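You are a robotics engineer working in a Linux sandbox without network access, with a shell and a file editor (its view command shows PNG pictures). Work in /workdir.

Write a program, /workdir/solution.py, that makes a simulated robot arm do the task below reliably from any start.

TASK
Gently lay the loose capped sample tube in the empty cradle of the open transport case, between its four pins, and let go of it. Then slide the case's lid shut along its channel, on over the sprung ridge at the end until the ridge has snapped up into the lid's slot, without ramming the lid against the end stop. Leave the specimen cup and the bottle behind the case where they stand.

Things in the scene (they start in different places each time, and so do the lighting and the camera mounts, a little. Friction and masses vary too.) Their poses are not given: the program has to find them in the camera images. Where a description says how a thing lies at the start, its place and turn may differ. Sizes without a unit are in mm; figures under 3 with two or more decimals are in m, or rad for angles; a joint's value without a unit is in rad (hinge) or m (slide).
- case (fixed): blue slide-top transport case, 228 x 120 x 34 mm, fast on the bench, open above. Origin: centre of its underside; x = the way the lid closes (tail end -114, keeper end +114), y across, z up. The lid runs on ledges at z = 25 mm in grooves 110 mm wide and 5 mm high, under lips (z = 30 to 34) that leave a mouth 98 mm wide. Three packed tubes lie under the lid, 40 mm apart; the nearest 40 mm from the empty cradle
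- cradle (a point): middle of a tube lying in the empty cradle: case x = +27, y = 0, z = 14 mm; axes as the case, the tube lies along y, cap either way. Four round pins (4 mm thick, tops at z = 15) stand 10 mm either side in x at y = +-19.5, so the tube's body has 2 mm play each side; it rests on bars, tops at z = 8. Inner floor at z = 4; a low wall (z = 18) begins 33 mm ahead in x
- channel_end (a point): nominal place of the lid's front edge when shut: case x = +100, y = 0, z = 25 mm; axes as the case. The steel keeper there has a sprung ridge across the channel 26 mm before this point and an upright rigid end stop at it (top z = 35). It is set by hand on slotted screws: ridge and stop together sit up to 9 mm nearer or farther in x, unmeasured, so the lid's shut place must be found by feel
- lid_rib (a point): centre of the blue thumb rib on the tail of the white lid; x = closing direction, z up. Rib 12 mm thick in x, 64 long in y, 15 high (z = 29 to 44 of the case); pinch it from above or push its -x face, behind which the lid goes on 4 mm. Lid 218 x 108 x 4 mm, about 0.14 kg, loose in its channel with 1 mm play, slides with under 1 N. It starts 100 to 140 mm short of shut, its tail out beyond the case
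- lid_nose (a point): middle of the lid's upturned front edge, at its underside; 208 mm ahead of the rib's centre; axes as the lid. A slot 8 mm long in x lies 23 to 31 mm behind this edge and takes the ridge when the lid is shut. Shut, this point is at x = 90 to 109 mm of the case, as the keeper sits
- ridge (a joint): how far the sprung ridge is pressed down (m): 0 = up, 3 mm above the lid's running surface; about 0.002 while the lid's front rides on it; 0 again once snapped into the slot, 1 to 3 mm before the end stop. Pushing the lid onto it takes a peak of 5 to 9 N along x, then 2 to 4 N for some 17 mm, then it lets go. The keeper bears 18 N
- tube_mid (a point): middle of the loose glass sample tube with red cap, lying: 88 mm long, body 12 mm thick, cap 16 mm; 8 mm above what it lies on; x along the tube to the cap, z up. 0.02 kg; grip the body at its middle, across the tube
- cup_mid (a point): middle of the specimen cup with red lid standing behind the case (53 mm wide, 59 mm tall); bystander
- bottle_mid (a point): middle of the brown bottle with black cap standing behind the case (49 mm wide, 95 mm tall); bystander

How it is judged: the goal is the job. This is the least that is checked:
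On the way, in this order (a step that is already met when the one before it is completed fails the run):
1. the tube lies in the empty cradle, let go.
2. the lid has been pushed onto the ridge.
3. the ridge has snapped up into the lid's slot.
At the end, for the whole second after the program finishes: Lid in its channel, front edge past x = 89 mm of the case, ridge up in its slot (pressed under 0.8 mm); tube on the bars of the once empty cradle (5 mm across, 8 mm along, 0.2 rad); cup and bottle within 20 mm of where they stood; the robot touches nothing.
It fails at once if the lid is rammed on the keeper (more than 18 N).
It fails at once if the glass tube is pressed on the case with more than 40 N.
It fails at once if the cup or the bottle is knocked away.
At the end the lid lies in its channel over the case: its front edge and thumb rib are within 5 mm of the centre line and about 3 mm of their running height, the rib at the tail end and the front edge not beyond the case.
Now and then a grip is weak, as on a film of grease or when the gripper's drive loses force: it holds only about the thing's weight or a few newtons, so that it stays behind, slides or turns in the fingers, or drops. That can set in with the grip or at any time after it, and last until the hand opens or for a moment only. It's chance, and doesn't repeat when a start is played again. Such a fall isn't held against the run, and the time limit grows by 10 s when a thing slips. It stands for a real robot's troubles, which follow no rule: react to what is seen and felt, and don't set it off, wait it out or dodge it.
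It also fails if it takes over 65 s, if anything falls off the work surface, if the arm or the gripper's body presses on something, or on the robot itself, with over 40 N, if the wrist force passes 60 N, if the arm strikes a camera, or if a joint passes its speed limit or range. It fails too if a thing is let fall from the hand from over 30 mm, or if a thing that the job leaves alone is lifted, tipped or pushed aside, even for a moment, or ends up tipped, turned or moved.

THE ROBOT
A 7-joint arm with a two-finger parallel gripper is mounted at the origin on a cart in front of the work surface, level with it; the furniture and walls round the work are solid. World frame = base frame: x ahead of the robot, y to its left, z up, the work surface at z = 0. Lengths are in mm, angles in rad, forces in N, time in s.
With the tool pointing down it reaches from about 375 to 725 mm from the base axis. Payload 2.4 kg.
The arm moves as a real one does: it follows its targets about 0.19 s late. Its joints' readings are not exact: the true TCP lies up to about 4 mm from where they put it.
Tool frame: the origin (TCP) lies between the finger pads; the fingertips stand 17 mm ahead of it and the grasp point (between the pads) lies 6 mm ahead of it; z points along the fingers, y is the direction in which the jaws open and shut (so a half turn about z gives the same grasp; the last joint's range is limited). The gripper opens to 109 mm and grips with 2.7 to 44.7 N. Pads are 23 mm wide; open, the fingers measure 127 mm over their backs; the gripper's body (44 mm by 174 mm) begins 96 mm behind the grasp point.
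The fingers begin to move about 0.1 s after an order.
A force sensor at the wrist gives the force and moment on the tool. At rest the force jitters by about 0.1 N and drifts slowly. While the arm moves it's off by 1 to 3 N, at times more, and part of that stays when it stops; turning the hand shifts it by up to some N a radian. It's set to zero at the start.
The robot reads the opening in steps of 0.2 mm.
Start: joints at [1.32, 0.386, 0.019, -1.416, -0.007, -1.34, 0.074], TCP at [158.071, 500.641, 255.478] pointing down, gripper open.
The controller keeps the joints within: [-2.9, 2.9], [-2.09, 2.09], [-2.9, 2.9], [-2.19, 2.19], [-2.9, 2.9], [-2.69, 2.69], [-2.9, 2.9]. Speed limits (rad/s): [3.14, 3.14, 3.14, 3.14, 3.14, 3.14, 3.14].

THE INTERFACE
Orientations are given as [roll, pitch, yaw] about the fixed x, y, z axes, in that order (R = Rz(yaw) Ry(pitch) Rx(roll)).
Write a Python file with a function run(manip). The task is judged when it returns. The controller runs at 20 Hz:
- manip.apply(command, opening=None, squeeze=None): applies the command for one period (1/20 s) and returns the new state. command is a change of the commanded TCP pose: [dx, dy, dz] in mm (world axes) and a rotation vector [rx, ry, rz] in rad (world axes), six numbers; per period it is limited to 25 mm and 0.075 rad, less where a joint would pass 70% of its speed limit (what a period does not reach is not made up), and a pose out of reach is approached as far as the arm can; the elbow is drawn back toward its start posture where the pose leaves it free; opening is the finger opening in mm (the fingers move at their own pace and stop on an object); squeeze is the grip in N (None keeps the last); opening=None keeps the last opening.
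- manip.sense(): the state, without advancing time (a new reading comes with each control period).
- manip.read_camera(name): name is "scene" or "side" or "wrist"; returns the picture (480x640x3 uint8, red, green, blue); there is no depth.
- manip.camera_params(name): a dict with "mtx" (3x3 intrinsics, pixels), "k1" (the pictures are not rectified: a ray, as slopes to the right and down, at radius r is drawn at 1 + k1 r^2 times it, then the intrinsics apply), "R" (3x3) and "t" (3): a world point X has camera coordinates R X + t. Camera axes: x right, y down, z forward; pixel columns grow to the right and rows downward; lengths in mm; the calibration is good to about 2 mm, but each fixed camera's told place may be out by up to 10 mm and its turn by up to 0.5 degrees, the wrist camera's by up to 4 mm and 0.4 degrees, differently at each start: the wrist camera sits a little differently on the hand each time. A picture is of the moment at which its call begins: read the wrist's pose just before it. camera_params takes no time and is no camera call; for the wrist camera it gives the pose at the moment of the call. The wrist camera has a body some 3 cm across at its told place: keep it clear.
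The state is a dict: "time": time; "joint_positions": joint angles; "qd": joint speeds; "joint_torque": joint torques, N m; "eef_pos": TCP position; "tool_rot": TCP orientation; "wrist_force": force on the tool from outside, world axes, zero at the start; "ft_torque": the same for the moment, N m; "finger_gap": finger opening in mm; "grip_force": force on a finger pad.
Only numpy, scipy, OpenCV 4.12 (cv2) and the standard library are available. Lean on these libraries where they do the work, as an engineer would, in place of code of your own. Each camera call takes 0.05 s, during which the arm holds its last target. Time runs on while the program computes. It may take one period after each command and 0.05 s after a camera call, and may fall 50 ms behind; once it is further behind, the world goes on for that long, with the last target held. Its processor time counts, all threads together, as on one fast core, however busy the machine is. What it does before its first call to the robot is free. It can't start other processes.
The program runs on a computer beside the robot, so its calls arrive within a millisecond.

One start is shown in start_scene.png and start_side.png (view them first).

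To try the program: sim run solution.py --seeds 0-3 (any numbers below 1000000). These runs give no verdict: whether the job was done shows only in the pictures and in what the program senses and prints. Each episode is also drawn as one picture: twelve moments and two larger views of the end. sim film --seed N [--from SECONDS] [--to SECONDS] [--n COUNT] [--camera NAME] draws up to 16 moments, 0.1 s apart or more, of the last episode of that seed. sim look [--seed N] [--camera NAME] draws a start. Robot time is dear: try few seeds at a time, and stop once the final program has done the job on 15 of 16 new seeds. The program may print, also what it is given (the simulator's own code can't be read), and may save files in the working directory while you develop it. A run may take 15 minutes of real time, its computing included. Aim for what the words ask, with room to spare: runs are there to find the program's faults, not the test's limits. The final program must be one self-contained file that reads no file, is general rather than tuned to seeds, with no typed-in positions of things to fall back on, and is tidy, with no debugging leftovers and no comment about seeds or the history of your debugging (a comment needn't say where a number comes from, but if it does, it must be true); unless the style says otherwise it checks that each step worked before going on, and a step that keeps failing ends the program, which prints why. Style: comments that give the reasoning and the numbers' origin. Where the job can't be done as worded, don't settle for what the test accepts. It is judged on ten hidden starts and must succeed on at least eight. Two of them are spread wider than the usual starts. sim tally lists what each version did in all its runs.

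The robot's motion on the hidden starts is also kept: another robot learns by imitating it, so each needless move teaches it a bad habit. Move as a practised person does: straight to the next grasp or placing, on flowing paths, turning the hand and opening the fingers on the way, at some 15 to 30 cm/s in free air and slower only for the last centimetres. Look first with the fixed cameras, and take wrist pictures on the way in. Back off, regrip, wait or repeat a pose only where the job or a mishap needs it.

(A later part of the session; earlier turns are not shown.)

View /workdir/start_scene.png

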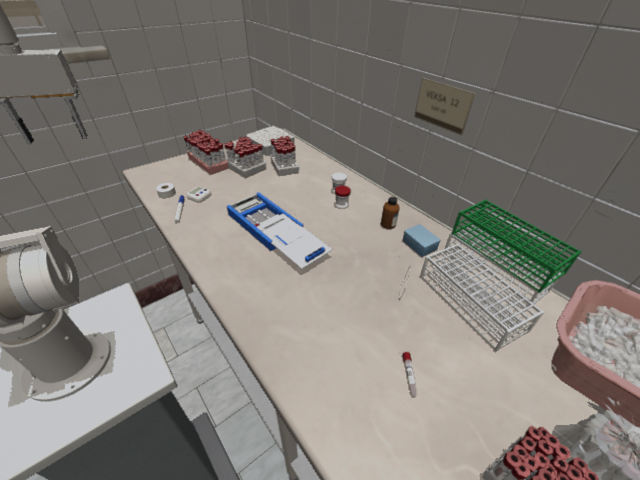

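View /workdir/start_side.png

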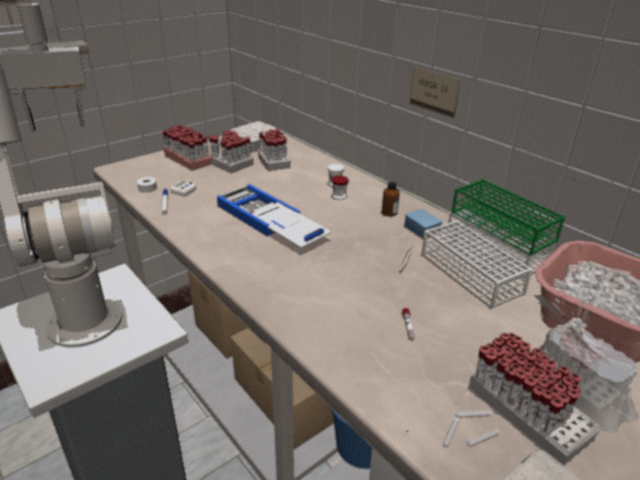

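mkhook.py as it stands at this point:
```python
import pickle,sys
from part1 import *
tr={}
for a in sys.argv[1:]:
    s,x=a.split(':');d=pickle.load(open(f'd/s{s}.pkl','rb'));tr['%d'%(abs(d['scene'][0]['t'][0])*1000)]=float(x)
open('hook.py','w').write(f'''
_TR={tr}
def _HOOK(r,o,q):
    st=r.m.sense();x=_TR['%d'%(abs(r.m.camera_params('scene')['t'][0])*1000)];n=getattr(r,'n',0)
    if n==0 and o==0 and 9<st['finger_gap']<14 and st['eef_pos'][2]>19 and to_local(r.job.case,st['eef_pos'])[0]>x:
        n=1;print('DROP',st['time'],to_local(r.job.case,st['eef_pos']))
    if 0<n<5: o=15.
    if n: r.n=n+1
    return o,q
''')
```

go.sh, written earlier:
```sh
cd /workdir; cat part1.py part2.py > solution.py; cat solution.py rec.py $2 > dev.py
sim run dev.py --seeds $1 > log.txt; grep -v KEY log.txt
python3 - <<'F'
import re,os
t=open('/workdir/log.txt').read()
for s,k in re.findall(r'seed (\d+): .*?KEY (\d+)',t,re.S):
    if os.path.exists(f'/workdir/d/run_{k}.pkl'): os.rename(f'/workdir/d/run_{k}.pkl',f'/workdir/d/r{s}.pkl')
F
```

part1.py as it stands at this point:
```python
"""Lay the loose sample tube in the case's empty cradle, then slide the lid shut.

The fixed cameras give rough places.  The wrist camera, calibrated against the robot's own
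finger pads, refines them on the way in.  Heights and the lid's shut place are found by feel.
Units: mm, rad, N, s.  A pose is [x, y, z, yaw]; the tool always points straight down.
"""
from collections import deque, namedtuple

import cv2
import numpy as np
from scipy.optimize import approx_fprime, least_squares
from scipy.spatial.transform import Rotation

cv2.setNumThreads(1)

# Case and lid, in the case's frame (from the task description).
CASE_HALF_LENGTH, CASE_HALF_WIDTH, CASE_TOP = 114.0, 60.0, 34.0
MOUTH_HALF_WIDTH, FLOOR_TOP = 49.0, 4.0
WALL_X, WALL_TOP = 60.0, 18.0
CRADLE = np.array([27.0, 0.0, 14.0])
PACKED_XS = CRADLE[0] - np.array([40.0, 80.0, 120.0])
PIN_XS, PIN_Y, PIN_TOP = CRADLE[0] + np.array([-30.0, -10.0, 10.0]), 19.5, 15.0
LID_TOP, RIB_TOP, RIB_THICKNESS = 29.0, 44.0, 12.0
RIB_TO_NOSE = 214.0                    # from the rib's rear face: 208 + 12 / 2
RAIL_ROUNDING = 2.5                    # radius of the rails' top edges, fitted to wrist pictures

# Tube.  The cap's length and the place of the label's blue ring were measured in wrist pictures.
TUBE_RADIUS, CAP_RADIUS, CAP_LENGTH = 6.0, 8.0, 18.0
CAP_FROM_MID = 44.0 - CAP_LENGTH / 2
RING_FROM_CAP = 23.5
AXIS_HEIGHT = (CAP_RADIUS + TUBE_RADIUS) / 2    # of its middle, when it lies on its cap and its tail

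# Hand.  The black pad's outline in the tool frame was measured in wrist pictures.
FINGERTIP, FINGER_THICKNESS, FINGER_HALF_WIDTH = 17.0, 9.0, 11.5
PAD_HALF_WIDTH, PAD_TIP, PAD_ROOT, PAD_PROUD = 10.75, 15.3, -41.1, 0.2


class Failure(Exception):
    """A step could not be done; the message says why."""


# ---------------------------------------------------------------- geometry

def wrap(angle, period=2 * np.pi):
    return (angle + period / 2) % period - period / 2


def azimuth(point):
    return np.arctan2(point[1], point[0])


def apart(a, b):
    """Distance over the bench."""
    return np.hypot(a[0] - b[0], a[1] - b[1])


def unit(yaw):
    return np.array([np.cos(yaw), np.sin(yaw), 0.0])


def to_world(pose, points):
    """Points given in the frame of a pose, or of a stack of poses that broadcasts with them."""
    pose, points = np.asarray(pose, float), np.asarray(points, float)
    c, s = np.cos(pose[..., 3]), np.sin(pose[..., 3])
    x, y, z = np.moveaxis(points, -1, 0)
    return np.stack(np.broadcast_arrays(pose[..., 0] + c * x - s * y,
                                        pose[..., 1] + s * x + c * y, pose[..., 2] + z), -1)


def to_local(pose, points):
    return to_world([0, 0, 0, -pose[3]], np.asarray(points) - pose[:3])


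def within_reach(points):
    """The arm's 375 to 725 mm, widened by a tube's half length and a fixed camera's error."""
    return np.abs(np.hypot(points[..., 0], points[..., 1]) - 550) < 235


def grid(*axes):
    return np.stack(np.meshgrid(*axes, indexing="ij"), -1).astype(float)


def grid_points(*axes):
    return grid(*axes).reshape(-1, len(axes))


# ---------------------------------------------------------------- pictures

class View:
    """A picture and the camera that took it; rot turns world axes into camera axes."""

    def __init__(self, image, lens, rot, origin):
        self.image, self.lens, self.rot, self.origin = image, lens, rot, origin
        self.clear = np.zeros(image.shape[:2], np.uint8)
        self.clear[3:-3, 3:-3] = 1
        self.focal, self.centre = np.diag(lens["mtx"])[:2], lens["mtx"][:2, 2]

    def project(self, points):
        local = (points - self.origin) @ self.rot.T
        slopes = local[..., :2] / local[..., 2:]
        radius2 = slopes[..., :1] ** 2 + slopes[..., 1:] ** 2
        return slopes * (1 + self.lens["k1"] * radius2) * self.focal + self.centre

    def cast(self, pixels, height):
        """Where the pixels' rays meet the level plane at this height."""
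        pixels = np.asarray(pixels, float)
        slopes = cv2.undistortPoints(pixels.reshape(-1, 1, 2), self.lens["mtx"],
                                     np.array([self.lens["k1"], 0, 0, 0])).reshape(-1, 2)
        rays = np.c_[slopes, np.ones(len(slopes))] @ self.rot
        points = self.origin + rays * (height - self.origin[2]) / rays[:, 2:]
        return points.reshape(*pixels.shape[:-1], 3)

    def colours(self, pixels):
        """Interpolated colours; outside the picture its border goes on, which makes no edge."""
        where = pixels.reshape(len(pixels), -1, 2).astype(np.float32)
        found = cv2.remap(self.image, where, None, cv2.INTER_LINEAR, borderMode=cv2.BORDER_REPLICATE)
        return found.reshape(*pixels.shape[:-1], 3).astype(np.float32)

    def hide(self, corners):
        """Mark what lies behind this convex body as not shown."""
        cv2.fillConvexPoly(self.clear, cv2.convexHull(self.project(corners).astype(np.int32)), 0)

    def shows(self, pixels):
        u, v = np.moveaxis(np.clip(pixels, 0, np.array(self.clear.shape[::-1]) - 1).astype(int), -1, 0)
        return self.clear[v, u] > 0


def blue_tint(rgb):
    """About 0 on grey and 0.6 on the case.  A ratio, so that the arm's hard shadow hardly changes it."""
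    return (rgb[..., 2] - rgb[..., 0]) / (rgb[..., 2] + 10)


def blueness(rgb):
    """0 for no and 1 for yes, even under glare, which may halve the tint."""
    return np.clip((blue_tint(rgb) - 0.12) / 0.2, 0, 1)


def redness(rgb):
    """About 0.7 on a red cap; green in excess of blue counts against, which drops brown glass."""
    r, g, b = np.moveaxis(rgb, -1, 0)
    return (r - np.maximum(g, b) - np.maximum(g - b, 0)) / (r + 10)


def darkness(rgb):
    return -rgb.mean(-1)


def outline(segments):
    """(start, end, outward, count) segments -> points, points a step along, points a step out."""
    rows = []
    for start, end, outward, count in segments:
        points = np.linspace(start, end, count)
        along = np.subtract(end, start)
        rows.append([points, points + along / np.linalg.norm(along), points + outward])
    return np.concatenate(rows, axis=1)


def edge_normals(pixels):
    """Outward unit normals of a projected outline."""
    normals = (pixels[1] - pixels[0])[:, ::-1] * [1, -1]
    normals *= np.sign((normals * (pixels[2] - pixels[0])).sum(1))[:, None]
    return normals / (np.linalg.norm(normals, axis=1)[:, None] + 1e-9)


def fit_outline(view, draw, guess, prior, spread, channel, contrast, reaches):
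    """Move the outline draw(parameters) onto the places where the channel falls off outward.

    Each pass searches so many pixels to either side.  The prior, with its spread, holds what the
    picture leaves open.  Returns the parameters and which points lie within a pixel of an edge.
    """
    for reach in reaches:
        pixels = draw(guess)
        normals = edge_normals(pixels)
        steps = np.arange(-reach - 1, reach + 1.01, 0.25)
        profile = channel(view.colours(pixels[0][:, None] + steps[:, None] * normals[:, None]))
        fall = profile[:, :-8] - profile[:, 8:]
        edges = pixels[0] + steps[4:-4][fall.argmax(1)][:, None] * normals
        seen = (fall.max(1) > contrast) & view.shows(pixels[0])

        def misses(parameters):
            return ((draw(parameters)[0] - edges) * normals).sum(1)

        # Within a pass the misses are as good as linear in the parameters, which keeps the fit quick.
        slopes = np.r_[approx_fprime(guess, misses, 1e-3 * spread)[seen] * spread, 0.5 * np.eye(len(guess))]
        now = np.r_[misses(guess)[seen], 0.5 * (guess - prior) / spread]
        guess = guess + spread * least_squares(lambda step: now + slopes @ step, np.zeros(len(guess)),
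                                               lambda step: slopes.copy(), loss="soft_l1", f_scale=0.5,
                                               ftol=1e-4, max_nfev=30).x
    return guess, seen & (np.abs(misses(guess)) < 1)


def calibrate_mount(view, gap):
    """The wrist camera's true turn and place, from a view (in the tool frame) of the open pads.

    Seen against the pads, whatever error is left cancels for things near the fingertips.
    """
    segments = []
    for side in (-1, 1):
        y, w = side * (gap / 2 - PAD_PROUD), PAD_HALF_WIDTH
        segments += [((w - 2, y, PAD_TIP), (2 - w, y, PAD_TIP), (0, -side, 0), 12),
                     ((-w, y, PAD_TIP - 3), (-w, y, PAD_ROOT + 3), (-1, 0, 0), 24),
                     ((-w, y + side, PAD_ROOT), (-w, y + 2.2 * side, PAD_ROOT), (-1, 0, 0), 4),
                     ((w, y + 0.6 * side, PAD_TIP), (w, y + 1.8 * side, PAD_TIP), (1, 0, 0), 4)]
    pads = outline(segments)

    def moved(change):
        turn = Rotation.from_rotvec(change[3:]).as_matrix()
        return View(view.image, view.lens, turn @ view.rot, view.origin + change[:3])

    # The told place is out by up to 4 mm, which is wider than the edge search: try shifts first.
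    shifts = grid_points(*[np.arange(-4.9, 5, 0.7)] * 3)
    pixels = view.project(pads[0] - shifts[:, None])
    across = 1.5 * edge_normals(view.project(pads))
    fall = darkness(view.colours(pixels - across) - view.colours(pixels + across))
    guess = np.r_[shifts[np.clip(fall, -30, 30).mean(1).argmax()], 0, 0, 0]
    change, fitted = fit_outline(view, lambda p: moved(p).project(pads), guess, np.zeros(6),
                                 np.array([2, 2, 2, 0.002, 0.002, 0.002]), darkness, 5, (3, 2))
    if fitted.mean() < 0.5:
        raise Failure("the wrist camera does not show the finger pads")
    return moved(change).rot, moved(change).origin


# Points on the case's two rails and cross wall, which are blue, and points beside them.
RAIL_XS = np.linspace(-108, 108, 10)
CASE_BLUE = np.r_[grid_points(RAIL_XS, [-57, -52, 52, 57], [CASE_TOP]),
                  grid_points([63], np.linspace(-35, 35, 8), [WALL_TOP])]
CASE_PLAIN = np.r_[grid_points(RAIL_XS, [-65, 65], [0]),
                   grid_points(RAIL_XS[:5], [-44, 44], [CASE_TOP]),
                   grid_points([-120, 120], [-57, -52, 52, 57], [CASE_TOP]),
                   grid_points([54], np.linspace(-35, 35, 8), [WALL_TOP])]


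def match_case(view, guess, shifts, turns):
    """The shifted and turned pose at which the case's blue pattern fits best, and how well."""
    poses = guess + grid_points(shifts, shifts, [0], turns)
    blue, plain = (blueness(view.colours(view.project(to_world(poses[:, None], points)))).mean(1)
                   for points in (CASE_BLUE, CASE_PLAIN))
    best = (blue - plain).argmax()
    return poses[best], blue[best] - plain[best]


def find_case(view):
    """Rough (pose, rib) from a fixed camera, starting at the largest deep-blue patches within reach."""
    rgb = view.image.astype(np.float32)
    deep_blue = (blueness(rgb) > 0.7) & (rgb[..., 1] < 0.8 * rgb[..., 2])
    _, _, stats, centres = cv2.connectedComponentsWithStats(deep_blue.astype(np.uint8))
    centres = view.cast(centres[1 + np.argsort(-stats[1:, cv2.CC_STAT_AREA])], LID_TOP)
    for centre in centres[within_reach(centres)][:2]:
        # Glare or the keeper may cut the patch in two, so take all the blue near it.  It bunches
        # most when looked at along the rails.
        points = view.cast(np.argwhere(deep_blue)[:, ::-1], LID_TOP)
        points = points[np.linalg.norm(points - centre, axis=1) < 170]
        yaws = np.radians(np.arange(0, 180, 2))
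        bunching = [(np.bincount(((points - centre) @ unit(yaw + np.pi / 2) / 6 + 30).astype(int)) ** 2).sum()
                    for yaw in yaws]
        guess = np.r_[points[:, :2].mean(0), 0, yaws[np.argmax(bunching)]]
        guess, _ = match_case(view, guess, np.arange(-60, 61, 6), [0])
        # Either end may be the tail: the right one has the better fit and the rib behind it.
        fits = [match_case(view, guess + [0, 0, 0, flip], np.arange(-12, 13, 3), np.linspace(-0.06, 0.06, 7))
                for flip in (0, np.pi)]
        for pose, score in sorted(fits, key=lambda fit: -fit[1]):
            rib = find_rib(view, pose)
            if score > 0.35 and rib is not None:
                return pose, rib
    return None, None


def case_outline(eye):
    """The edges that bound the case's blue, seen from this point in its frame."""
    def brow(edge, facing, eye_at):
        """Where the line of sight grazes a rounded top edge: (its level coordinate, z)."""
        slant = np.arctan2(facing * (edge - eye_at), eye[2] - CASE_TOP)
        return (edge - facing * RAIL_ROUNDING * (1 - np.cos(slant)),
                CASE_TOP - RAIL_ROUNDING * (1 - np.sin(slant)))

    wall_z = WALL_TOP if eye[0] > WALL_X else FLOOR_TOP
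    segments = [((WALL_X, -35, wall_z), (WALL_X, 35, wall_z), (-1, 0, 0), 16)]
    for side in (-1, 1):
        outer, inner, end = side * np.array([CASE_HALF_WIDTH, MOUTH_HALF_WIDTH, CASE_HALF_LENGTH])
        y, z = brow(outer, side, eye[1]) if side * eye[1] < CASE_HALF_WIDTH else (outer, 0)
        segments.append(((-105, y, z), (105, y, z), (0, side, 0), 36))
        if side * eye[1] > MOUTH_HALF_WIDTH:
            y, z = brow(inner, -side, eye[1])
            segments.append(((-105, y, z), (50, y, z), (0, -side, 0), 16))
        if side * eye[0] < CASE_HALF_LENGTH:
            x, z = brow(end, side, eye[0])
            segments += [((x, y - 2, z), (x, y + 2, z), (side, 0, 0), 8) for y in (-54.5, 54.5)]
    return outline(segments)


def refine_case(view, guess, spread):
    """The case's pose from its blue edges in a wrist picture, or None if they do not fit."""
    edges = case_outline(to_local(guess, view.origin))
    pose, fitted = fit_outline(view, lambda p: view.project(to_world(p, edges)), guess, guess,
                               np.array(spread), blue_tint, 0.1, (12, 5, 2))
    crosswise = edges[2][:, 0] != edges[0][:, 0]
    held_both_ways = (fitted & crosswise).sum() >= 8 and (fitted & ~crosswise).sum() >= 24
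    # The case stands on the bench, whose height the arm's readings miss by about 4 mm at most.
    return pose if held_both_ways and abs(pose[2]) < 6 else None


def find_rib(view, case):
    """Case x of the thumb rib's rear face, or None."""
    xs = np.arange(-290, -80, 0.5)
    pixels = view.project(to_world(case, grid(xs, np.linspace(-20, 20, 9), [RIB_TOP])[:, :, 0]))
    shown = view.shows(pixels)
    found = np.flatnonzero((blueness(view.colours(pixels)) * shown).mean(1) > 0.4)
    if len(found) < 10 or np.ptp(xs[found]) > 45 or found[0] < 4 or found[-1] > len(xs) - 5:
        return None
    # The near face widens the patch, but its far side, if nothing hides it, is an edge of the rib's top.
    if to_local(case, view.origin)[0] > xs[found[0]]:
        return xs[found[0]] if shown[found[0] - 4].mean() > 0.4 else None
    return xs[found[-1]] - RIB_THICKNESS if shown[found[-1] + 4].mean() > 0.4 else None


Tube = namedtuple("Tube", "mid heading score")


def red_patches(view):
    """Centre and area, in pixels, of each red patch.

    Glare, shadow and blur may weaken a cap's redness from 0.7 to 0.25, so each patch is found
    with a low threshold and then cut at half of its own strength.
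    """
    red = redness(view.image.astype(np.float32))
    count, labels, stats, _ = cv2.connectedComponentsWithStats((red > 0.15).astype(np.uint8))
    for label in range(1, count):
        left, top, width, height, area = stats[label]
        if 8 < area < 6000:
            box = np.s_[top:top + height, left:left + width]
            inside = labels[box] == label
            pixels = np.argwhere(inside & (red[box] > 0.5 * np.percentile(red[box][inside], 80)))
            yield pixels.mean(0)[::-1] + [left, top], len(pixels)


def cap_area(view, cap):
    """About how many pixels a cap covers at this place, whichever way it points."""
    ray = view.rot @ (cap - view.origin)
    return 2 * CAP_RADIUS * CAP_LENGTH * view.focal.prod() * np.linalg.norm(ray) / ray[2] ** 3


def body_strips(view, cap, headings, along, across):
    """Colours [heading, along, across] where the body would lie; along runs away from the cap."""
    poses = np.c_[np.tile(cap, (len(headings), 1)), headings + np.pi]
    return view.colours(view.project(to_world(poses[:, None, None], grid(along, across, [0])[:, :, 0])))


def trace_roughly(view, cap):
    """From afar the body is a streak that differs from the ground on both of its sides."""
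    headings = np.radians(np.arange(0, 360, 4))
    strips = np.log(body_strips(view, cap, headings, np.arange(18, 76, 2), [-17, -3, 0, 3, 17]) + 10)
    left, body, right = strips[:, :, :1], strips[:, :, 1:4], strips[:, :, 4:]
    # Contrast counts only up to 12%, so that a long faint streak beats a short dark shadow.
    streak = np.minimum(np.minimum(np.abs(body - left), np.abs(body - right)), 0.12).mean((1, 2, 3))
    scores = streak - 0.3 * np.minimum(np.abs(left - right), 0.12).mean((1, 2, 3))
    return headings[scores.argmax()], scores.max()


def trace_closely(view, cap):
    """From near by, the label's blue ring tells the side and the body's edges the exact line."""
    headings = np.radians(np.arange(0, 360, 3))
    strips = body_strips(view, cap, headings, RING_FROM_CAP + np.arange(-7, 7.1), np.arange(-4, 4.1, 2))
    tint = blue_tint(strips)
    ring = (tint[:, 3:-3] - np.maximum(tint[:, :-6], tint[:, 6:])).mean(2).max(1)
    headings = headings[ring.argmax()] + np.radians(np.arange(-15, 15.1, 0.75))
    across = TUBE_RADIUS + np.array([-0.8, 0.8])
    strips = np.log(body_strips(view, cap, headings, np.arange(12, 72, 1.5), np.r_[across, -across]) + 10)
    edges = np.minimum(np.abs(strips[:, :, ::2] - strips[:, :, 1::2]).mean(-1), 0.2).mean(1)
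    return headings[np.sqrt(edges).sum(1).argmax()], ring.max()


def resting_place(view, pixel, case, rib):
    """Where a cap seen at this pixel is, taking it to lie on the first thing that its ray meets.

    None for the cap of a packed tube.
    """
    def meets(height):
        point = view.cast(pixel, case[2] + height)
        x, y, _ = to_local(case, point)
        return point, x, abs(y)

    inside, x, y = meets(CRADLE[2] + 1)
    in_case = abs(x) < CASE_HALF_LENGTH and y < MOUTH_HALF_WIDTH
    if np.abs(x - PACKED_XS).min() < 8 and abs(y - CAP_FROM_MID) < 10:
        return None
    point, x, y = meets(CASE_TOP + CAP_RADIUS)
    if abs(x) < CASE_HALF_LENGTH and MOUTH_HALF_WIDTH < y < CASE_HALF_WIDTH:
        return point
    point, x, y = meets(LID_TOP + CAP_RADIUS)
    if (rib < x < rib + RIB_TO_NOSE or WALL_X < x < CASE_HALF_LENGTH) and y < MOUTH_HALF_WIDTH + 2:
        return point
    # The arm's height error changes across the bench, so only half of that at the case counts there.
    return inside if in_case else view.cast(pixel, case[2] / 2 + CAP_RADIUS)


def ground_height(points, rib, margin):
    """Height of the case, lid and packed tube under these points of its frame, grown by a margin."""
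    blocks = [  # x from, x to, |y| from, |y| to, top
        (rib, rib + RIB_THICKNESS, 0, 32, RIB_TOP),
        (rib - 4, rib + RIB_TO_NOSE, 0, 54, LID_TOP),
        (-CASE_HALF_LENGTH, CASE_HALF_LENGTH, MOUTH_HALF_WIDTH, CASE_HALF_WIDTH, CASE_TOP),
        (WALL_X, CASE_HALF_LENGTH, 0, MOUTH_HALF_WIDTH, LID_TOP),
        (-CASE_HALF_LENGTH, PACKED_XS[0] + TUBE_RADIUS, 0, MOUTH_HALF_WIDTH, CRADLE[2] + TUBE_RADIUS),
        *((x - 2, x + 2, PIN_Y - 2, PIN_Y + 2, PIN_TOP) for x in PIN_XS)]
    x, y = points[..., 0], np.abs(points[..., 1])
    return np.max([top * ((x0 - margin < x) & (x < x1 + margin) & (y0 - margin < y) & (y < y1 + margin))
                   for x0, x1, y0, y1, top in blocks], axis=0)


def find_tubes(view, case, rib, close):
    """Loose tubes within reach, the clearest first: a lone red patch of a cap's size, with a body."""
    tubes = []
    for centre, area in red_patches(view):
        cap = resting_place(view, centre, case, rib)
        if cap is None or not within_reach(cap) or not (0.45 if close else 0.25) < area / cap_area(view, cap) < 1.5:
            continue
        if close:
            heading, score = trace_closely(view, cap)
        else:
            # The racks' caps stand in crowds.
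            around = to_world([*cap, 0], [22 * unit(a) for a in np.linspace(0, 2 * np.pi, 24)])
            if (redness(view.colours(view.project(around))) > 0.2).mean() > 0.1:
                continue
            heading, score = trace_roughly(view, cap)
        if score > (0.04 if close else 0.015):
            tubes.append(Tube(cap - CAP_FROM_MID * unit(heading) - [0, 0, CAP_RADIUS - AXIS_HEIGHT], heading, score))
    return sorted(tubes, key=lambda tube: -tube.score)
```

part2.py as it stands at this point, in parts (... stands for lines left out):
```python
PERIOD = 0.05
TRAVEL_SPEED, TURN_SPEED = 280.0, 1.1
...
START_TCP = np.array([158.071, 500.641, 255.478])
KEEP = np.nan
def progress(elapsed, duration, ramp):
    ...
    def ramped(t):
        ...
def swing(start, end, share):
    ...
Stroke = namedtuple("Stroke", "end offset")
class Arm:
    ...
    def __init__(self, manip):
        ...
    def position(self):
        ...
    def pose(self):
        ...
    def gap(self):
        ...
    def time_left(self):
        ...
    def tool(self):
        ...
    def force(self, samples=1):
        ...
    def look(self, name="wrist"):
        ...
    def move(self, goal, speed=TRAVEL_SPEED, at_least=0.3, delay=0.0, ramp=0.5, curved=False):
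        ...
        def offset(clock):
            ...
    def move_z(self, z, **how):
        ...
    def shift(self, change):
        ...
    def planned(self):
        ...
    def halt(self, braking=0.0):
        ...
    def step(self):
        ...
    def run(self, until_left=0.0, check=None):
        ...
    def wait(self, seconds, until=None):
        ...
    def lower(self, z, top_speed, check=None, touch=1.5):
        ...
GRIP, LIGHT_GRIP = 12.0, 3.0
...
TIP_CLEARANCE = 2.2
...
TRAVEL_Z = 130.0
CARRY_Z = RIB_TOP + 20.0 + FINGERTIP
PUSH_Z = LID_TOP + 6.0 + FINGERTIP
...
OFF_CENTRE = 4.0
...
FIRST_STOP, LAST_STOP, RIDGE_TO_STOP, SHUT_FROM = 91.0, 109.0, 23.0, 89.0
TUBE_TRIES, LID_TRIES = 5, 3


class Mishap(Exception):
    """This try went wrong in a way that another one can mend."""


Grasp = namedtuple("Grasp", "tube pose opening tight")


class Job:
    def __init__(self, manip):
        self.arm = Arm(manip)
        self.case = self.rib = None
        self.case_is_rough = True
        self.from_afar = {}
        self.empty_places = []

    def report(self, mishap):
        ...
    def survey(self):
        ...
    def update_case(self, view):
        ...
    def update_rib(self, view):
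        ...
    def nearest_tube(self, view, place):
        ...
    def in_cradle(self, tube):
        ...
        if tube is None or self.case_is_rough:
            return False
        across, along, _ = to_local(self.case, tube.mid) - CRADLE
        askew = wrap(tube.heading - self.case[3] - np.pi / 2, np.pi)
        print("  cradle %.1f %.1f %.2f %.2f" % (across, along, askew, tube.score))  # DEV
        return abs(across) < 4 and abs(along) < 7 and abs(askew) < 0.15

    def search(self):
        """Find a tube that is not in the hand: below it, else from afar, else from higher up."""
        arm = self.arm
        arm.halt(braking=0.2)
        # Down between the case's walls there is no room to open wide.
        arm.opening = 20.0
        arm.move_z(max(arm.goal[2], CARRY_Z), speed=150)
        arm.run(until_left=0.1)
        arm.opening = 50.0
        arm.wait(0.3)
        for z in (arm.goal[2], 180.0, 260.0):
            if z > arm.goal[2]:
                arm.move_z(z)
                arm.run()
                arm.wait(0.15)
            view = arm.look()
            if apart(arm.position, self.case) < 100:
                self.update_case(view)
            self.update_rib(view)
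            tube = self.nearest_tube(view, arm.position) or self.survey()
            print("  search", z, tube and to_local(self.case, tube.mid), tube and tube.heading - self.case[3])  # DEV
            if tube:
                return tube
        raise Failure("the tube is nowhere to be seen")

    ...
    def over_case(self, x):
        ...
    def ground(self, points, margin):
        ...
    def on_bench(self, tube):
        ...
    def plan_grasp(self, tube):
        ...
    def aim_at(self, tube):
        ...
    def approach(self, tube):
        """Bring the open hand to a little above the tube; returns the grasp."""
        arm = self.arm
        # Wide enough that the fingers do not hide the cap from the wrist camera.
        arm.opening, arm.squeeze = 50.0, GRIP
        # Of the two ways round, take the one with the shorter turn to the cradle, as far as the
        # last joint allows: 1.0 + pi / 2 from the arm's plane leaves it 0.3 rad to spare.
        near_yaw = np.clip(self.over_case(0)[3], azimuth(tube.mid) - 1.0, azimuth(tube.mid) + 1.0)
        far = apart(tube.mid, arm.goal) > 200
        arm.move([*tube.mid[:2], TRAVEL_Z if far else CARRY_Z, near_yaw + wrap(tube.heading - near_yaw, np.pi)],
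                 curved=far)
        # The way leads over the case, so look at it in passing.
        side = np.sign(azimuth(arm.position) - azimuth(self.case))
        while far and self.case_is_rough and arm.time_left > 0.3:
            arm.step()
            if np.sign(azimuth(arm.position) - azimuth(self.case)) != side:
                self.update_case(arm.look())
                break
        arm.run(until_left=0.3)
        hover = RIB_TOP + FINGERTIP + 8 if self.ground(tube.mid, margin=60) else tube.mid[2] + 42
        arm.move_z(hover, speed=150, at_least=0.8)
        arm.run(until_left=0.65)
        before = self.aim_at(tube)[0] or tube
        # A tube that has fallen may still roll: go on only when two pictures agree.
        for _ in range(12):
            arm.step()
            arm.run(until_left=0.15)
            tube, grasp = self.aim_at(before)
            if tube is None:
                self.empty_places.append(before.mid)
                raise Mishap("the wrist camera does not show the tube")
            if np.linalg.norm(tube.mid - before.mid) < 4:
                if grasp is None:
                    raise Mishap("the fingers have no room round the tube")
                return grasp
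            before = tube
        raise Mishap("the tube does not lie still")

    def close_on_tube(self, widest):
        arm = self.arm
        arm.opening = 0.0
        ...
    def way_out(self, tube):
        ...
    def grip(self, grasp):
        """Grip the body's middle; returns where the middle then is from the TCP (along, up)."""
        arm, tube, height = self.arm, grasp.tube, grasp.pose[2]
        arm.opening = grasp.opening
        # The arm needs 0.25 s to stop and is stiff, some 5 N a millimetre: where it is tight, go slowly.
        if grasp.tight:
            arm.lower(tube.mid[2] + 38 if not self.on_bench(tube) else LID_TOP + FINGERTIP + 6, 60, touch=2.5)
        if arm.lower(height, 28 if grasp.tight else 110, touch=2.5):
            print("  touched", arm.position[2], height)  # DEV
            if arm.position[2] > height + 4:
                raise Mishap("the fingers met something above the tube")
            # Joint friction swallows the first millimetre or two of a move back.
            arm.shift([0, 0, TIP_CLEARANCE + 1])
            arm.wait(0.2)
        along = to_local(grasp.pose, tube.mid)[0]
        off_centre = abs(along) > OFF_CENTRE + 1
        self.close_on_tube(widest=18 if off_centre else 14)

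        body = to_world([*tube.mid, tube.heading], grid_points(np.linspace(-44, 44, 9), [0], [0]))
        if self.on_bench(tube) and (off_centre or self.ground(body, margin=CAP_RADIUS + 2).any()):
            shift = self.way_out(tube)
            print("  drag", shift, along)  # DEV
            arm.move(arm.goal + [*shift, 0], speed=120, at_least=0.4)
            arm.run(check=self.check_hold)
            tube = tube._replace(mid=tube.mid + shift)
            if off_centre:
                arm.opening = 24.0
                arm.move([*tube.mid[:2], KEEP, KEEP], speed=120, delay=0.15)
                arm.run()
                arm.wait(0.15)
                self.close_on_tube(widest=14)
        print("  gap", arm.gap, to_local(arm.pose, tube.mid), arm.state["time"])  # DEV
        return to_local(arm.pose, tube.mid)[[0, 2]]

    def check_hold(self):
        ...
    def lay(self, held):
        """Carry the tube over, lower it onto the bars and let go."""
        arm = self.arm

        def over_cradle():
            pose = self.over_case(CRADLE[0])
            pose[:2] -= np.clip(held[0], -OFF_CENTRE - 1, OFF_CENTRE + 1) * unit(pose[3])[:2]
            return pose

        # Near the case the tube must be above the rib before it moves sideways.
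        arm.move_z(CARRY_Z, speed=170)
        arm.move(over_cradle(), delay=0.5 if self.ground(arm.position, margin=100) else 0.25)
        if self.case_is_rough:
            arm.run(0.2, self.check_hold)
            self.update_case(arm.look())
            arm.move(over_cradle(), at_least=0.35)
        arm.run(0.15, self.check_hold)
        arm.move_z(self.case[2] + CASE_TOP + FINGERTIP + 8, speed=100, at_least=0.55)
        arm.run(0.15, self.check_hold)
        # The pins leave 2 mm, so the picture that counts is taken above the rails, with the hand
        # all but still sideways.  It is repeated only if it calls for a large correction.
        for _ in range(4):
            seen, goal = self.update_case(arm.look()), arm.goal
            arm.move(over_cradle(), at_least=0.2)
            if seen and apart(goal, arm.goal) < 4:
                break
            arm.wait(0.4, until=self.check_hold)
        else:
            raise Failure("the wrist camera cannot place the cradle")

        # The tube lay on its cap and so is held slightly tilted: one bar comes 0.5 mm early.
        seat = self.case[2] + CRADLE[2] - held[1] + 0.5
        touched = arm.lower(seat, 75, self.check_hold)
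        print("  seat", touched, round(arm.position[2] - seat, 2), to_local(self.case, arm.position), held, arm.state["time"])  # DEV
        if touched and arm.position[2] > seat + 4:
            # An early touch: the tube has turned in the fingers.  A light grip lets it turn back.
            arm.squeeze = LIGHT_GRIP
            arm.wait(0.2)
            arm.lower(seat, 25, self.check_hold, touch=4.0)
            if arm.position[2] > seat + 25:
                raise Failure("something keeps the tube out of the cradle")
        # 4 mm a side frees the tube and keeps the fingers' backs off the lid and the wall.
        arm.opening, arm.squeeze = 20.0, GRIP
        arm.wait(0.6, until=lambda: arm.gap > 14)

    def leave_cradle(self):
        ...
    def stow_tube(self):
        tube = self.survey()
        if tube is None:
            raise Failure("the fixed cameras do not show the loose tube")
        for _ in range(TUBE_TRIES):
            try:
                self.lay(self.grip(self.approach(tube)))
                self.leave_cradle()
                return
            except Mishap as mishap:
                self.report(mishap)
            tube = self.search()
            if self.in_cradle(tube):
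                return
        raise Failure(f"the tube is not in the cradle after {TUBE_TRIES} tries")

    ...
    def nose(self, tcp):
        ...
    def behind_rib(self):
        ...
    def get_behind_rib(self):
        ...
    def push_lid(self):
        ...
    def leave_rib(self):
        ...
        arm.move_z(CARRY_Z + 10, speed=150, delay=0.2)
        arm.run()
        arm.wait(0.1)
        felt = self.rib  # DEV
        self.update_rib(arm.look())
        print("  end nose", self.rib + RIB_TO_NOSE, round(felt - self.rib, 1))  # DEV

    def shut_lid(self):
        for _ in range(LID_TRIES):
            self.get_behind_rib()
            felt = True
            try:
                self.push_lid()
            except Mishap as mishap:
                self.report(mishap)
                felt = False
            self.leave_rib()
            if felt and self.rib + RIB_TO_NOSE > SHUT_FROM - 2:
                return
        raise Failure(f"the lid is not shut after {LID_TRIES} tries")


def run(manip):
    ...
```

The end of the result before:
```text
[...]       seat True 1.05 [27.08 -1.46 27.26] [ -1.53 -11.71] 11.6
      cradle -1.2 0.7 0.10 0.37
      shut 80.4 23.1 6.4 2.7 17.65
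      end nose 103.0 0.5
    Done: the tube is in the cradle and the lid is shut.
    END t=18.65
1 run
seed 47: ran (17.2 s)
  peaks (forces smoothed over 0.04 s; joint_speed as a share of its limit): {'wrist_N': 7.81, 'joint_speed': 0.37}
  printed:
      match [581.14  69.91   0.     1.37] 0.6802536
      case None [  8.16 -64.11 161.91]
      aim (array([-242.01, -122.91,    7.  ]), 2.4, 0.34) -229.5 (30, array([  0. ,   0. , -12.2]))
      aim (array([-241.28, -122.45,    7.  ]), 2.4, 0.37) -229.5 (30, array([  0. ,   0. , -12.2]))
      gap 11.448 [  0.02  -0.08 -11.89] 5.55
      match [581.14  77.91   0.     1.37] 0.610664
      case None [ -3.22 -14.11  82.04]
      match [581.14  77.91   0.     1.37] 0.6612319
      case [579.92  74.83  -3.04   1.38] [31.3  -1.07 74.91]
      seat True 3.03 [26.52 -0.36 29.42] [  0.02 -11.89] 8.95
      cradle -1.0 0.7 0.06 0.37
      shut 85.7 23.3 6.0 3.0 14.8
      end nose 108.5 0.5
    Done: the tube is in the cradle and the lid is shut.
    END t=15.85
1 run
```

```bash
cd /workdir; python3 mkhook.py 15:-340 16:-270 17:-190 18:-70 19:-40 20:10; bash go.sh 15-20 hook.py | grep -v "  case\|  match\|end nose"
```

```text
seed 15: ran (17.15 s)
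  peaks (forces smoothed over 0.04 s; joint_speed as a share of its limit): {'wrist_N': 3.18, 'joint_speed': 0.35}
  printed:
      aim (array([-430.92,  -81.54,    7.  ]), 1.28, 0.21) -226.0 (30, array([  0. ,   0. , -12.2]))
      aim (array([-429.17,  -82.19,    7.  ]), 1.3, 0.22) -226.0 (30, array([  0. ,   0. , -12.2]))
      gap 11.448 [  0.38   0.01 -10.92] 5.8
    DROP 6.8 [-339.18  -67.39   81.49]
    7.2 s: the tube slipped out of the hand
      search 81.0 [-219.68  -52.95    7.  ] 2.404191044622189
      aim None -228.0 None
      aim (array([-229.04,    1.52,    7.  ]), 4.25, 0.09) -228.0 None
      aim None -228.0 None
    10.1 s: the wrist camera does not show the tube
      search 81.0 [-233.59    3.61    7.  ] 4.433136300065597
      aim (array([-219.91,   -2.56,    7.  ]), 4.05, 0.1) -230.5 None
      aim (array([-223.06,   -0.44,    7.  ]), 4.17, 0.1) -229.0 None
    12.5 s: the fingers have no room round the tube
      search 81.0 [-223.45   -0.36    7.  ] 4.171336912266447
      aim (array([-212.92,  -10.11,    7.  ]), 3.75, 0.11) -231.0 None
      aim (array([-221.07,   -1.7 ,    7.  ]), 4.12, 0.1) -230.5 None
      aim (array([-223.23,   -0.44,    7.  ]), 4.17, 0.13) -231.0 None
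    14.1 s: the fingers have no room round the tube
      search 81.0 [-220.75   -1.73    7.  ] 4.10588706531666
      aim (array([-219.74,   -2.56,    7.  ]), 4.07, 0.11) -231.0 None
      aim (array([-220.79,   -1.87,    7.  ]), 4.11, 0.12) -231.0 None
    15.2 s: the fingers have no room round the tube
      search 81.0 [-220.92   -1.86    7.  ] 4.10588706531666
    Gave up: the tube is not in the cradle after 5 tries
    END t=15.80
seed 16: ran (23.1 s)
  peaks (forces smoothed over 0.04 s; joint_speed as a share of its limit): {'wrist_N': 8.5, 'joint_speed': 0.31}
  printed:
      aim (array([-596.93,   84.72,    7.73]), -0.53, 0.14) -237.0 (30, array([  0. ,   0. , -12.2]))
      aim (array([-596.85,   84.47,    7.73]), -0.53, 0.15) -237.0 (30, array([  0. ,   0. , -12.2]))
      gap 11.448 [  0.01  -0.   -12.06] 6.05
    DROP 7.95 [-256.02   36.61   83.82]
    8.3 s: the tube slipped out of the hand
      search 81.00000000000001 [-203.54   19.96   37.69] -1.1517273467424871
      cradle -230.5 20.0 0.42 0.09
      aim (array([-205.01,   30.42,   36.  ]), -1.2, 0.09) -239.5 (17, array([  0. ,   0. , -12.2]))
      aim (array([-204.44,   30.15,   36.  ]), -1.2, 0.18) -239.5 (17, array([  0. ,   0. , -12.2]))
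      gap 11.448 [ -0.     0.03 -12.28] 11.6
      seat True 1.35 [26.96 -0.03 28.12] [ -0.   -12.28] 14.65
      cradle -0.6 -0.6 -0.01 0.24
      shut 79.4 23.3 5.1 2.7 20.75
    Done: the tube is in the cradle and the lid is shut.
    END t=21.75
seed 17: ran (22.3 s)
  peaks (forces smoothed over 0.04 s; joint_speed as a share of its limit): {'wrist_N': 7.65, 'joint_speed': 0.27}
  printed:
      aim (array([-474.31,   52.23,    7.74]), -1.3, 0.38) -221.5 (30, array([  0. ,   0. , -12.2]))
      aim (array([-474.  ,   51.91,    7.74]), -1.3, 0.38) -221.5 (30, array([  0. ,   0. , -12.2]))
      gap 11.448 [  0.21  -0.16 -11.35] 5.8
    DROP 7.5 [-187.77   20.82   83.88]
    7.9 s: the tube slipped out of the hand
      search 81.0 [-142.52   19.78   37.15] -1.3002802074780113
      cradle -169.5 19.8 0.27 0.09
      aim (array([-130.53,   16.54,   36.  ]), -1.5, 0.39) -225.5 (30, array([  0. ,   0. , -12.2]))
      aim (array([-131.36,   16.56,   36.  ]), -1.47, 0.38) -225.5 (30, array([  0. ,   0. , -12.2]))
      gap 11.448 [ -0.01  -0.   -12.21] 11.5
      seat True 0.8 [26.97 -0.02 27.51] [ -0.01 -12.21] 14.35
      cradle -0.3 -0.5 -0.00 0.37
      shut 72.1 23.3 5.0 2.9 19.95
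    Done: the tube is in the cradle and the lid is shut.
    END t=20.95
seed 18: ran (24.0 s)
  peaks (forces smoothed over 0.04 s; joint_speed as a share of its limit): {'wrist_N': 3.27, 'joint_speed': 0.37}
  printed:
      aim (array([-531.36, -133.66,    7.59]), 2.84, 0.4) -230.5 (30, array([  0. ,   0. , -12.2]))
      aim (array([-531.34, -133.7 ,    7.59]), 2.84, 0.37) -230.5 (30, array([  0. ,   0. , -12.2]))
      gap 11.448 [  0.01  -0.01 -12.05] 6.2
    DROP 8.6 [-59.47 -22.53  83.6 ]
    9.0 s: the tube slipped out of the hand
      search 81.0 [ 5.99  5.78 14.  ] 1.5400024959687828
      cradle -21.0 5.8 -0.03 0.13
      aim (array([ 5.96,  5.72, 14.  ]), 1.54, 0.13) -230.5 None
      aim (array([-24.41,  25.91,  14.  ]), 0.44, 0.24) -230.5 None
      aim (array([-19.17,  18.03,  14.  ]), 0.73, 0.16) -230.5 None
      aim None -230.5 None
    10.8 s: the wrist camera does not show the tube
      search 81.0 [62.88 45.48 15.07] 3.519613859387995
      cradle 35.9 45.5 -1.19 0.07
      aim (array([ 5.78,  4.44, 14.  ]), 1.54, 0.21) -230.5 None
      aim (array([ 2.18, 73.74, 14.  ]), -1.45, 0.21) -230.5 (22, array([  4. ,  -2. , -12.2]))
      aim (array([ 6.73,  4.35, 14.  ]), 1.55, 0.16) -230.5 (14, array([ -0. ,  -3. , -12.2]))
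      aim (array([-26.02,  28.3 ,  14.  ]), 0.32, 0.28) -230.5 None
      aim (array([-20.4 ,  18.77,  14.  ]), 0.69, 0.17) -230.5 None
      aim None -230.5 None
    16.8 s: the wrist camera does not show the tube
      search 81.0 [61.47 45.54 15.12] 3.519708963556873
      cradle 34.5 45.5 -1.19 0.07
      aim (array([ 5.86,  4.53, 14.  ]), 1.54, 0.2) -230.5 None
      aim (array([ 5.04,  4.72, 14.  ]), 1.54, 0.19) -230.5 None
    19.6 s: the fingers have no room round the tube
      search 81.0 [ 5.65  3.29 14.  ] 1.5276700871180444
      cradle -21.3 3.3 -0.04 0.21
      aim (array([-20.71,  18.73,  14.  ]), 0.66, 0.22) -230.5 None
      aim (array([-19.76,  17.77,  14.  ]), 0.72, 0.15) -230.5 None
    22.0 s: the fingers have no room round the tube
      search 81.0 [-4.27 45.45 15.22] -0.3902056527981548
      cradle -31.3 45.5 1.18 0.08
    Gave up: the tube is not in the cradle after 5 tries
    END t=22.65
seed 19: ran (22.55 s)
  peaks (forces smoothed over 0.04 s; joint_speed as a share of its limit): {'wrist_N': 18.15, 'joint_speed': 0.41}
  printed:
      aim (array([-295.86,  -80.08,    9.77]), -0.7, 0.19) -229.5 (30, array([  0. ,   0. , -12.2]))
      aim (array([-294.61,  -80.82,    9.77]), -0.69, 0.36) -229.0 (30, array([  0. ,   0. , -12.2]))
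      gap 11.448 [  0.09  -0.1  -11.75] 5.45
    DROP 7.35 [-28.89 -16.05  87.99]
    7.8 s: the tube slipped out of the hand
      search 81.0 [ 6.25 -0.21 14.  ] 4.6537412755029495
      cradle -20.7 -0.2 -0.06 0.35
      aim (array([ 6.23, -0.18, 14.  ]), 4.65, 0.36) -229.0 (14, array([  4. ,  -3.5, -12.2]))
      aim (array([ 6.41, -0.02, 14.  ]), 4.65, 0.38) -229.0 (14, array([  4. ,  -3.5, -12.2]))
      touched 35.456244267918336 25.53940077143964
    10.4 s: the fingers met something above the tube
      search 81.0 [ 7.89 -1.05 14.  ] 4.718631209204432
      cradle -19.1 -1.0 0.01 0.34
      aim (array([ 7.88, -1.1 , 14.  ]), 4.72, 0.33) -229.0 (14, array([ -0. ,  -1.5, -12.2]))
      aim (array([ 8.04, -0.94, 14.  ]), 4.72, 0.33) -229.0 (14, array([ -0. ,  -1.5, -12.2]))
      touched 31.502793107508065 25.476501219089794
    13.7 s: the fingers met something above the tube
      search 81.0 [ 7.34 -1.73 14.  ] 4.7185280736672075
      cradle -19.7 -1.7 0.01 0.33
      aim (array([ 7.35, -1.72, 14.  ]), 4.72, 0.33) -229.0 (14, array([ -0. ,  -2.5, -12.2]))
      aim (array([ 7.42, -1.74, 14.  ]), 4.72, 0.33) -229.0 (14, array([  0. ,  -2. , -12.2]))
      touched 33.98630150829545 25.540721406334523
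    16.9 s: the fingers met something above the tube
      search 81.0 [ 8.56 -2.62 14.  ] 4.718050684451663
      cradle -18.4 -2.6 0.01 0.29
      aim (array([ 8.6 , -2.62, 14.  ]), 4.72, 0.27) -229.0 (14, array([  0. ,  -1. , -12.2]))
      aim (array([ 8.55, -2.31, 14.  ]), 4.72, 0.26) -229.0 (14, array([  0. ,  -1. , -12.2]))
      touched 31.50363773844221 25.483848102912344
    20.1 s: the fingers met something above the tube
      search 81.0 [ 5.7  -3.37 14.  ] 4.704846506324213
      cradle -21.3 -3.4 -0.01 0.20
    Gave up: the tube is not in the cradle after 5 tries
    END t=21.20
seed 20: ran (17.25 s)
  peaks (forces smoothed over 0.04 s; joint_speed as a share of its limit): {'wrist_N': 7.28, 'joint_speed': 0.44}
  printed:
      aim (array([-485.65, -119.43,    6.64]), 0.01, 0.28) -218.5 (30, array([  0. ,   0. , -12.2]))
      aim (array([-485.39, -119.78,    6.64]), 0.01, 0.28) -218.5 (30, array([  0. ,   0. , -12.2]))
      gap 11.448 [  0.32  -0.18 -12.33] 6.0
    DROP 8.55 [13.49 -4.45 81.39]
    9.0 s: the tube slipped out of the hand
      search 81.0 [27.53  2.27 14.  ] -1.5997050266163928
      cradle 0.5 2.3 -0.03 0.30
      shut 76.2 23.2 5.4 2.5 14.9
    Done: the tube is in the cradle and the lid is shut.
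    END t=15.90
6 run
```

```bash
cd /workdir; python3 - <<'E'
s=open('part1.py').read()
s=s.replace('''def red_patches(view):
    """Centre and area, in pixels, of each red patch.
''','''def red_patches(view, ignored):
    """Centre and area, in pixels, of each red patch outside the convex body with these corners.
''').replace('''    red = redness(view.image.astype(np.float32))
''','''    red = redness(view.image.astype(np.float32))
    cv2.fillConvexPoly(red, view.silhouette(ignored), 0)
''').replace('''    def hide(self, corners):
        """Mark what lies behind this convex body as not shown."""
        cv2.fillConvexPoly(self.clear, cv2.convexHull(self.project(corners).astype(np.int32)), 0)
''','''    def silhouette(self, corners):
        return cv2.convexHull(self.project(corners).round().astype(np.int32))

    def hide(self, corners):
        """Mark what lies behind this convex body as not shown."""
        cv2.fillConvexPoly(self.clear, self.silhouette(corners), 0)
''').replace('''    for centre, area in red_patches(view):''','''    # A cap lying next to that of the nearest packed tube would make one patch with it.
    packed = grid_points(PACKED_XS[0] + np.array([-9, 9]), [-46, 46], [CRADLE[2]])
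    for centre, area in red_patches(view, to_world(case, packed)):''')
open('part1.py','w').write(s)

s=open('part2.py').read()
s=s.replace('''Grasp = namedtuple''','''class Covered(Mishap):
    """The tube seems to lie under the lid's overhanging tail."""


Grasp = namedtuple''')
s=s.replace("        self.empty_places = []\n","        self.empty_places = []\n        self.open_rib = None\n")
a=s.index("    def search(");b=s.index("        for z in (arm.goal[2], 180.0")
s=s[:a]+'''    def draw_back(self):
        arm = self.arm
        arm.halt(braking=0.2)
        # Down between the case's walls there is no room to open wide.
        arm.opening = min(max(arm.gap, 16.0), 50.0)
        arm.move_z(max(arm.goal[2], CARRY_Z), speed=150)
        arm.run(until_left=0.1)

    def search(self):
        """Find a tube that is not in the hand: below it, else from afar, else from higher up."""
        arm = self.arm
        arm.opening = 50.0
        arm.wait(0.4)
'''+s[b:]
s=s.replace('''        raise Failure("the tube is nowhere to be seen")
''','''        return None
''')
s=s.replace('''            if tube is None:
                self.empty_places.append(before.mid)
                raise Mishap("the wrist camera does not show the tube")
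            if np.linalg.norm(tube.mid - before.mid) < 4:
                if grasp is None:
                    raise Mishap("the fingers have no room round the tube")
                return grasp
''','''            if grasp is None and self.on_bench(before) and self.ground(before.mid, margin=25):
                raise Covered("the lid is in the way of the tube")
            if tube is None:
                self.empty_places.append(before.mid)
                raise Mishap("the wrist camera does not show the tube")
            if np.linalg.norm(tube.mid - before.mid) < 4:
                if grasp is None:
                    raise Mishap("the fingers have no room round the tube")
                return grasp
''')
s=s.replace('''        if arm.lower(height, 28 if grasp.tight else 110, touch=2.5):
            print("  touched", arm.position[2], height)  # DEV
            if arm.position[2] > height + 4:
                raise Mishap("the fingers met something above the tube")
            # Joint friction swallows the first millimetre or two of a move back.
            arm.shift([0, 0, TIP_CLEARANCE + 1])
            arm.wait(0.2)
''','''        if arm.lower(height, 28 if grasp.tight else 110, touch=2.5):
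            print("  touched", arm.position[2], height)  # DEV
            if grasp.opening < 15:
                # Wedge in as far as it goes: the pads hold even a little above the tube's axis.
                arm.wait(0.2)
                arm.lower(height, 8, touch=5.0)
                print("  wedged", arm.position[2], height)  # DEV
            if arm.position[2] > height + 8:
                raise Mishap("the fingers met something above the tube")
            # Come off the ground; joint friction swallows the first millimetre or two of that.
            if arm.position[2] < height + 3:
                arm.shift([0, 0, TIP_CLEARANCE + 1])
                arm.wait(0.2)
''')
s=s.replace('''        arm.move(over_cradle(), delay=0.5 if self.ground(arm.position, margin=100) else 0.25)
''','''        if self.rib + RIB_TO_NOSE > CRADLE[0] - 10 and self.open_rib is not None:
            self.reopen_lid()
        arm.move(over_cradle(), delay=0.5 if self.ground(arm.position, margin=100) else 0.25)
''')
a=s.index("            try:\n                self.lay(");b=s.index("            if self.in_cradle(tube):\n                return\n        raise")
s=s[:a]+'''            try:
                if tube is None:
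                    raise Covered("the tube is nowhere to be seen")
                self.lay(self.grip(self.approach(tube)))
                self.leave_cradle()
                return
            except Mishap as mishap:
                self.report(mishap)
                self.draw_back()
                if isinstance(mishap, Covered):
                    self.uncover_bench()
            tube = self.search()
'''+s[b:]
s=s.replace('''    def shut_lid(self):''','''    def uncover_bench(self):
        """Slide the lid in to well short of the ridge, which bares the bench under its tail."""
        if self.open_rib is not None:
            raise Failure("the tube lies out of sight or out of the fingers' reach")
        self.arm.move_z(CARRY_Z, delay=0.3)
        self.get_behind_rib()
        self.open_rib = self.rib
        nose = FIRST_STOP - RIDGE_TO_STOP - 15
        self.arm.move(self.over_case(nose - RIB_TO_NOSE - FINGER_THICKNESS), speed=120)
        self.arm.run()
        self.arm.wait(0.2)
        self.leave_rib()
        self.empty_places = []

    def reopen_lid(self):
        """Push the rib back to where it was, with the back of a finger and the tube still in hand."""
        arm = self.arm
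        reach = RIB_THICKNESS + FINGER_THICKNESS + TUBE_RADIUS
        arm.move(self.over_case(self.rib + reach + 8), delay=0.5)
        arm.run(check=self.check_hold)
        arm.lower(self.case[2] + PUSH_Z + 2, 75, self.check_hold)
        arm.move(self.over_case(self.open_rib + reach), speed=100)
        arm.run(check=self.check_hold)
        self.rib, self.open_rib = self.open_rib, None
        arm.move(arm.goal + [*8 * unit(self.case[3]), 0])
        arm.move_z(CARRY_Z, speed=170, delay=0.2)

    def shut_lid(self):''')
s=s.replace("        if self.rib + RIB_TO_NOSE > CRADLE[0] - 10 and self.open_rib is not None:","        if self.open_rib is not None:")
s=s.replace("        self.open_rib = None\n","        self.open_rib = None    # where the rib belongs, while the lid is slid in to get at the tube\n",1)
open('part2.py','w').write(s)
E
python3 mkhook.py 15:-340 18:-70 19:-40 21:-330; bash go.sh 15 hook.py | grep -v "  case\|  match";bash go.sh 18-19 hook.py | grep -v "  case\|  match"
```

```text
seed 15: ran (33.15 s)
  peaks (forces smoothed over 0.04 s; joint_speed as a share of its limit): {'wrist_N': 7.48, 'joint_speed': 0.38}
  printed:
      aim (array([-430.92,  -81.54,    7.  ]), 1.28, 0.21) -226.0 (30, array([  0. ,   0. , -12.2]))
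      aim (array([-429.17,  -82.19,    7.  ]), 1.3, 0.22) -226.0 (30, array([  0. ,   0. , -12.2]))
      gap 11.448 [  0.38   0.01 -10.92] 5.8
    DROP 6.8 [-339.18  -67.39   81.49]
    7.2 s: the tube slipped out of the hand
      search 81.0 [-219.62  -52.98    7.  ] 2.4041910446221886
      aim None -228.0 None
      aim (array([-222.86,   -2.45,    7.  ]), 4.04, 0.09) -228.0 None
    9.6 s: the lid is in the way of the tube
      end nose 52.5 0.5
      search 91.0 [-215.99  -54.89    7.  ] 2.364921136452317
      aim (array([-217.08,  -55.44,    7.  ]), 2.36, 0.28) -160.5 (30, array([  0. ,   0. , -12.2]))
      aim (array([-216.69,  -55.15,    7.  ]), 2.35, 0.27) -160.5 (30, array([  0. ,   0. , -12.2]))
      gap 11.448 [  0.64  -0.53 -11.86] 17.2
      seat True 1.64 [26.52  0.48 27.99] [  0.64 -11.86] 24.65
      cradle -1.2 -0.2 0.01 0.27
      shut 78.5 23.2 5.1 2.8 30.8
      end nose 101.0 0.7
    Done: the tube is in the cradle and the lid is shut.
    END t=31.80
1 run
seed 18: ran (27.6 s)
  peaks (forces smoothed over 0.04 s; joint_speed as a share of its limit): {'wrist_N': 25.91, 'joint_speed': 0.37}
  printed:
      aim (array([-531.36, -133.66,    7.59]), 2.84, 0.4) -230.5 (30, array([  0. ,   0. , -12.2]))
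      aim (array([-531.34, -133.7 ,    7.59]), 2.84, 0.37) -230.5 (30, array([  0. ,   0. , -12.2]))
      gap 11.448 [  0.01  -0.01 -12.05] 6.2
    DROP 8.6 [-59.47 -22.53  83.6 ]
    9.0 s: the tube slipped out of the hand
      search 81.0 [ 5.97  5.66 14.  ] 1.5403501207676102
      cradle -21.0 5.7 -0.03 0.13
      aim (array([ 5.94,  5.58, 14.  ]), 1.54, 0.13) -230.5 None
      aim (array([-25.19,  27.44,  14.  ]), 0.39, 0.21) -230.5 None
      aim (array([-19.49,  18.28,  14.  ]), 0.72, 0.15) -230.5 None
      aim None -230.5 None
    10.9 s: the wrist camera does not show the tube
      search 81.0 [-17.23  12.53  14.  ] 0.9365783387976065
      cradle -44.2 12.5 -0.63 0.21
      aim (array([ 6.04,  5.63, 14.  ]), 1.54, 0.19) -230.5 None
      aim (array([-24.87,  54.14,  14.  ]), -0.4, 0.14) -230.5 None
      aim (array([ 5.32,  6.54, 14.  ]), 1.55, 0.2) -230.5 None
      aim (array([ 6.3 ,  4.96, 14.  ]), 1.54, 0.13) -230.5 (14, array([  0. ,  -3.5, -12.2]))
      touched 35.69040784520613 25.098243793907
      wedged 31.596373096098556 25.098243793907
      gap 13.356 [ -0.48  -3.76 -18.58] 16.9
    17.2 s: the tube slipped out of the hand
      search 81.0 [ 6.52  4.87 14.  ] 1.5658284009675123
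      cradle -20.5 4.9 -0.00 0.33
      aim (array([ 6.56,  4.84, 14.  ]), 1.57, 0.37) -230.5 (14, array([  0. ,  -3. , -12.2]))
      aim (array([ 6.63,  4.85, 14.  ]), 1.57, 0.36) -230.5 (14, array([  0. ,  -3. , -12.2]))
      touched 34.27706370491549 25.218083520923027
      wedged 31.432986536153106 25.218083520923027
      gap 13.514999999999999 [ -0.27  -3.2  -18.29] 21.15
    21.5 s: the tube slipped out of the hand
      search 81.0 [ 9.07  6.48 14.  ] 1.5658837162927377
      cradle -17.9 6.5 -0.00 0.36
      aim (array([ 9.07,  6.44, 14.  ]), 1.57, 0.35) -230.5 (14, array([ -4. ,  -0.5, -12.2]))
      aim (array([ 9.14,  6.58, 14.  ]), 1.57, 0.35) -230.5 (14, array([ -4. ,  -0.5, -12.2]))
      touched 31.34760776881078 25.1124118439143
      wedged 30.80611254362224 25.1124118439143
      gap 13.991999999999999 [ -4.95  -0.57 -17.84] 25.25
    25.6 s: the tube slipped out of the hand
      search 81.0 [ 8.44  6.97 14.  ] 1.5521820816419438
      cradle -18.6 7.0 -0.02 0.35
    Gave up: the tube is not in the cradle after 5 tries
    END t=26.25
seed 19: ran (25.2 s)
  peaks (forces smoothed over 0.04 s; joint_speed as a share of its limit): {'wrist_N': 12.96, 'joint_speed': 0.41}
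  printed:
      aim (array([-295.86,  -80.08,    9.77]), -0.7, 0.19) -229.5 (30, array([  0. ,   0. , -12.2]))
      aim (array([-294.61,  -80.82,    9.77]), -0.69, 0.36) -229.0 (30, array([  0. ,   0. , -12.2]))
      gap 11.448 [  0.09  -0.1  -11.75] 5.45
    DROP 7.35 [-28.89 -16.05  87.99]
    7.8 s: the tube slipped out of the hand
      search 81.0 [ 6.48 -0.14 14.  ] 4.65305232177947
      cradle -20.5 -0.1 -0.06 0.38
      aim (array([ 6.33, -0.16, 14.  ]), 4.65, 0.35) -229.0 (14, array([  4. ,  -3.5, -12.2]))
      aim (array([ 6.51,  0.03, 14.  ]), 4.65, 0.37) -229.0 (14, array([  0. ,  -3.5, -12.2]))
      touched 35.50905401328719 25.54313461876775
      wedged 31.932195551852658 25.54313461876775
      gap 13.197 [ -0.3   -3.8  -18.46] 11.7
    12.0 s: the tube slipped out of the hand
      search 81.0 [ 6.18  1.12 14.  ] 4.705343804185086
      cradle -20.8 1.1 -0.01 0.33
      aim (array([ 6.19,  1.03, 14.  ]), 4.71, 0.32) -229.0 (14, array([ -0. ,  -3.5, -12.2]))
      aim (array([ 6.43,  1.06, 14.  ]), 4.71, 0.33) -229.0 (14, array([ -0. ,  -3. , -12.2]))
      gap 12.719999999999999 [  0.02  -2.91 -12.33] 15.4
      seat True 0.96 [26.95 -0.   27.79] [  0.02 -12.33] 17.45
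      cradle -0.6 -0.1 0.01 0.34
      shut 74.1 23.2 6.6 3.3 22.85
      end nose 96.5 0.8
    Done: the tube is in the cradle and the lid is shut.
    END t=23.85
2 run
```

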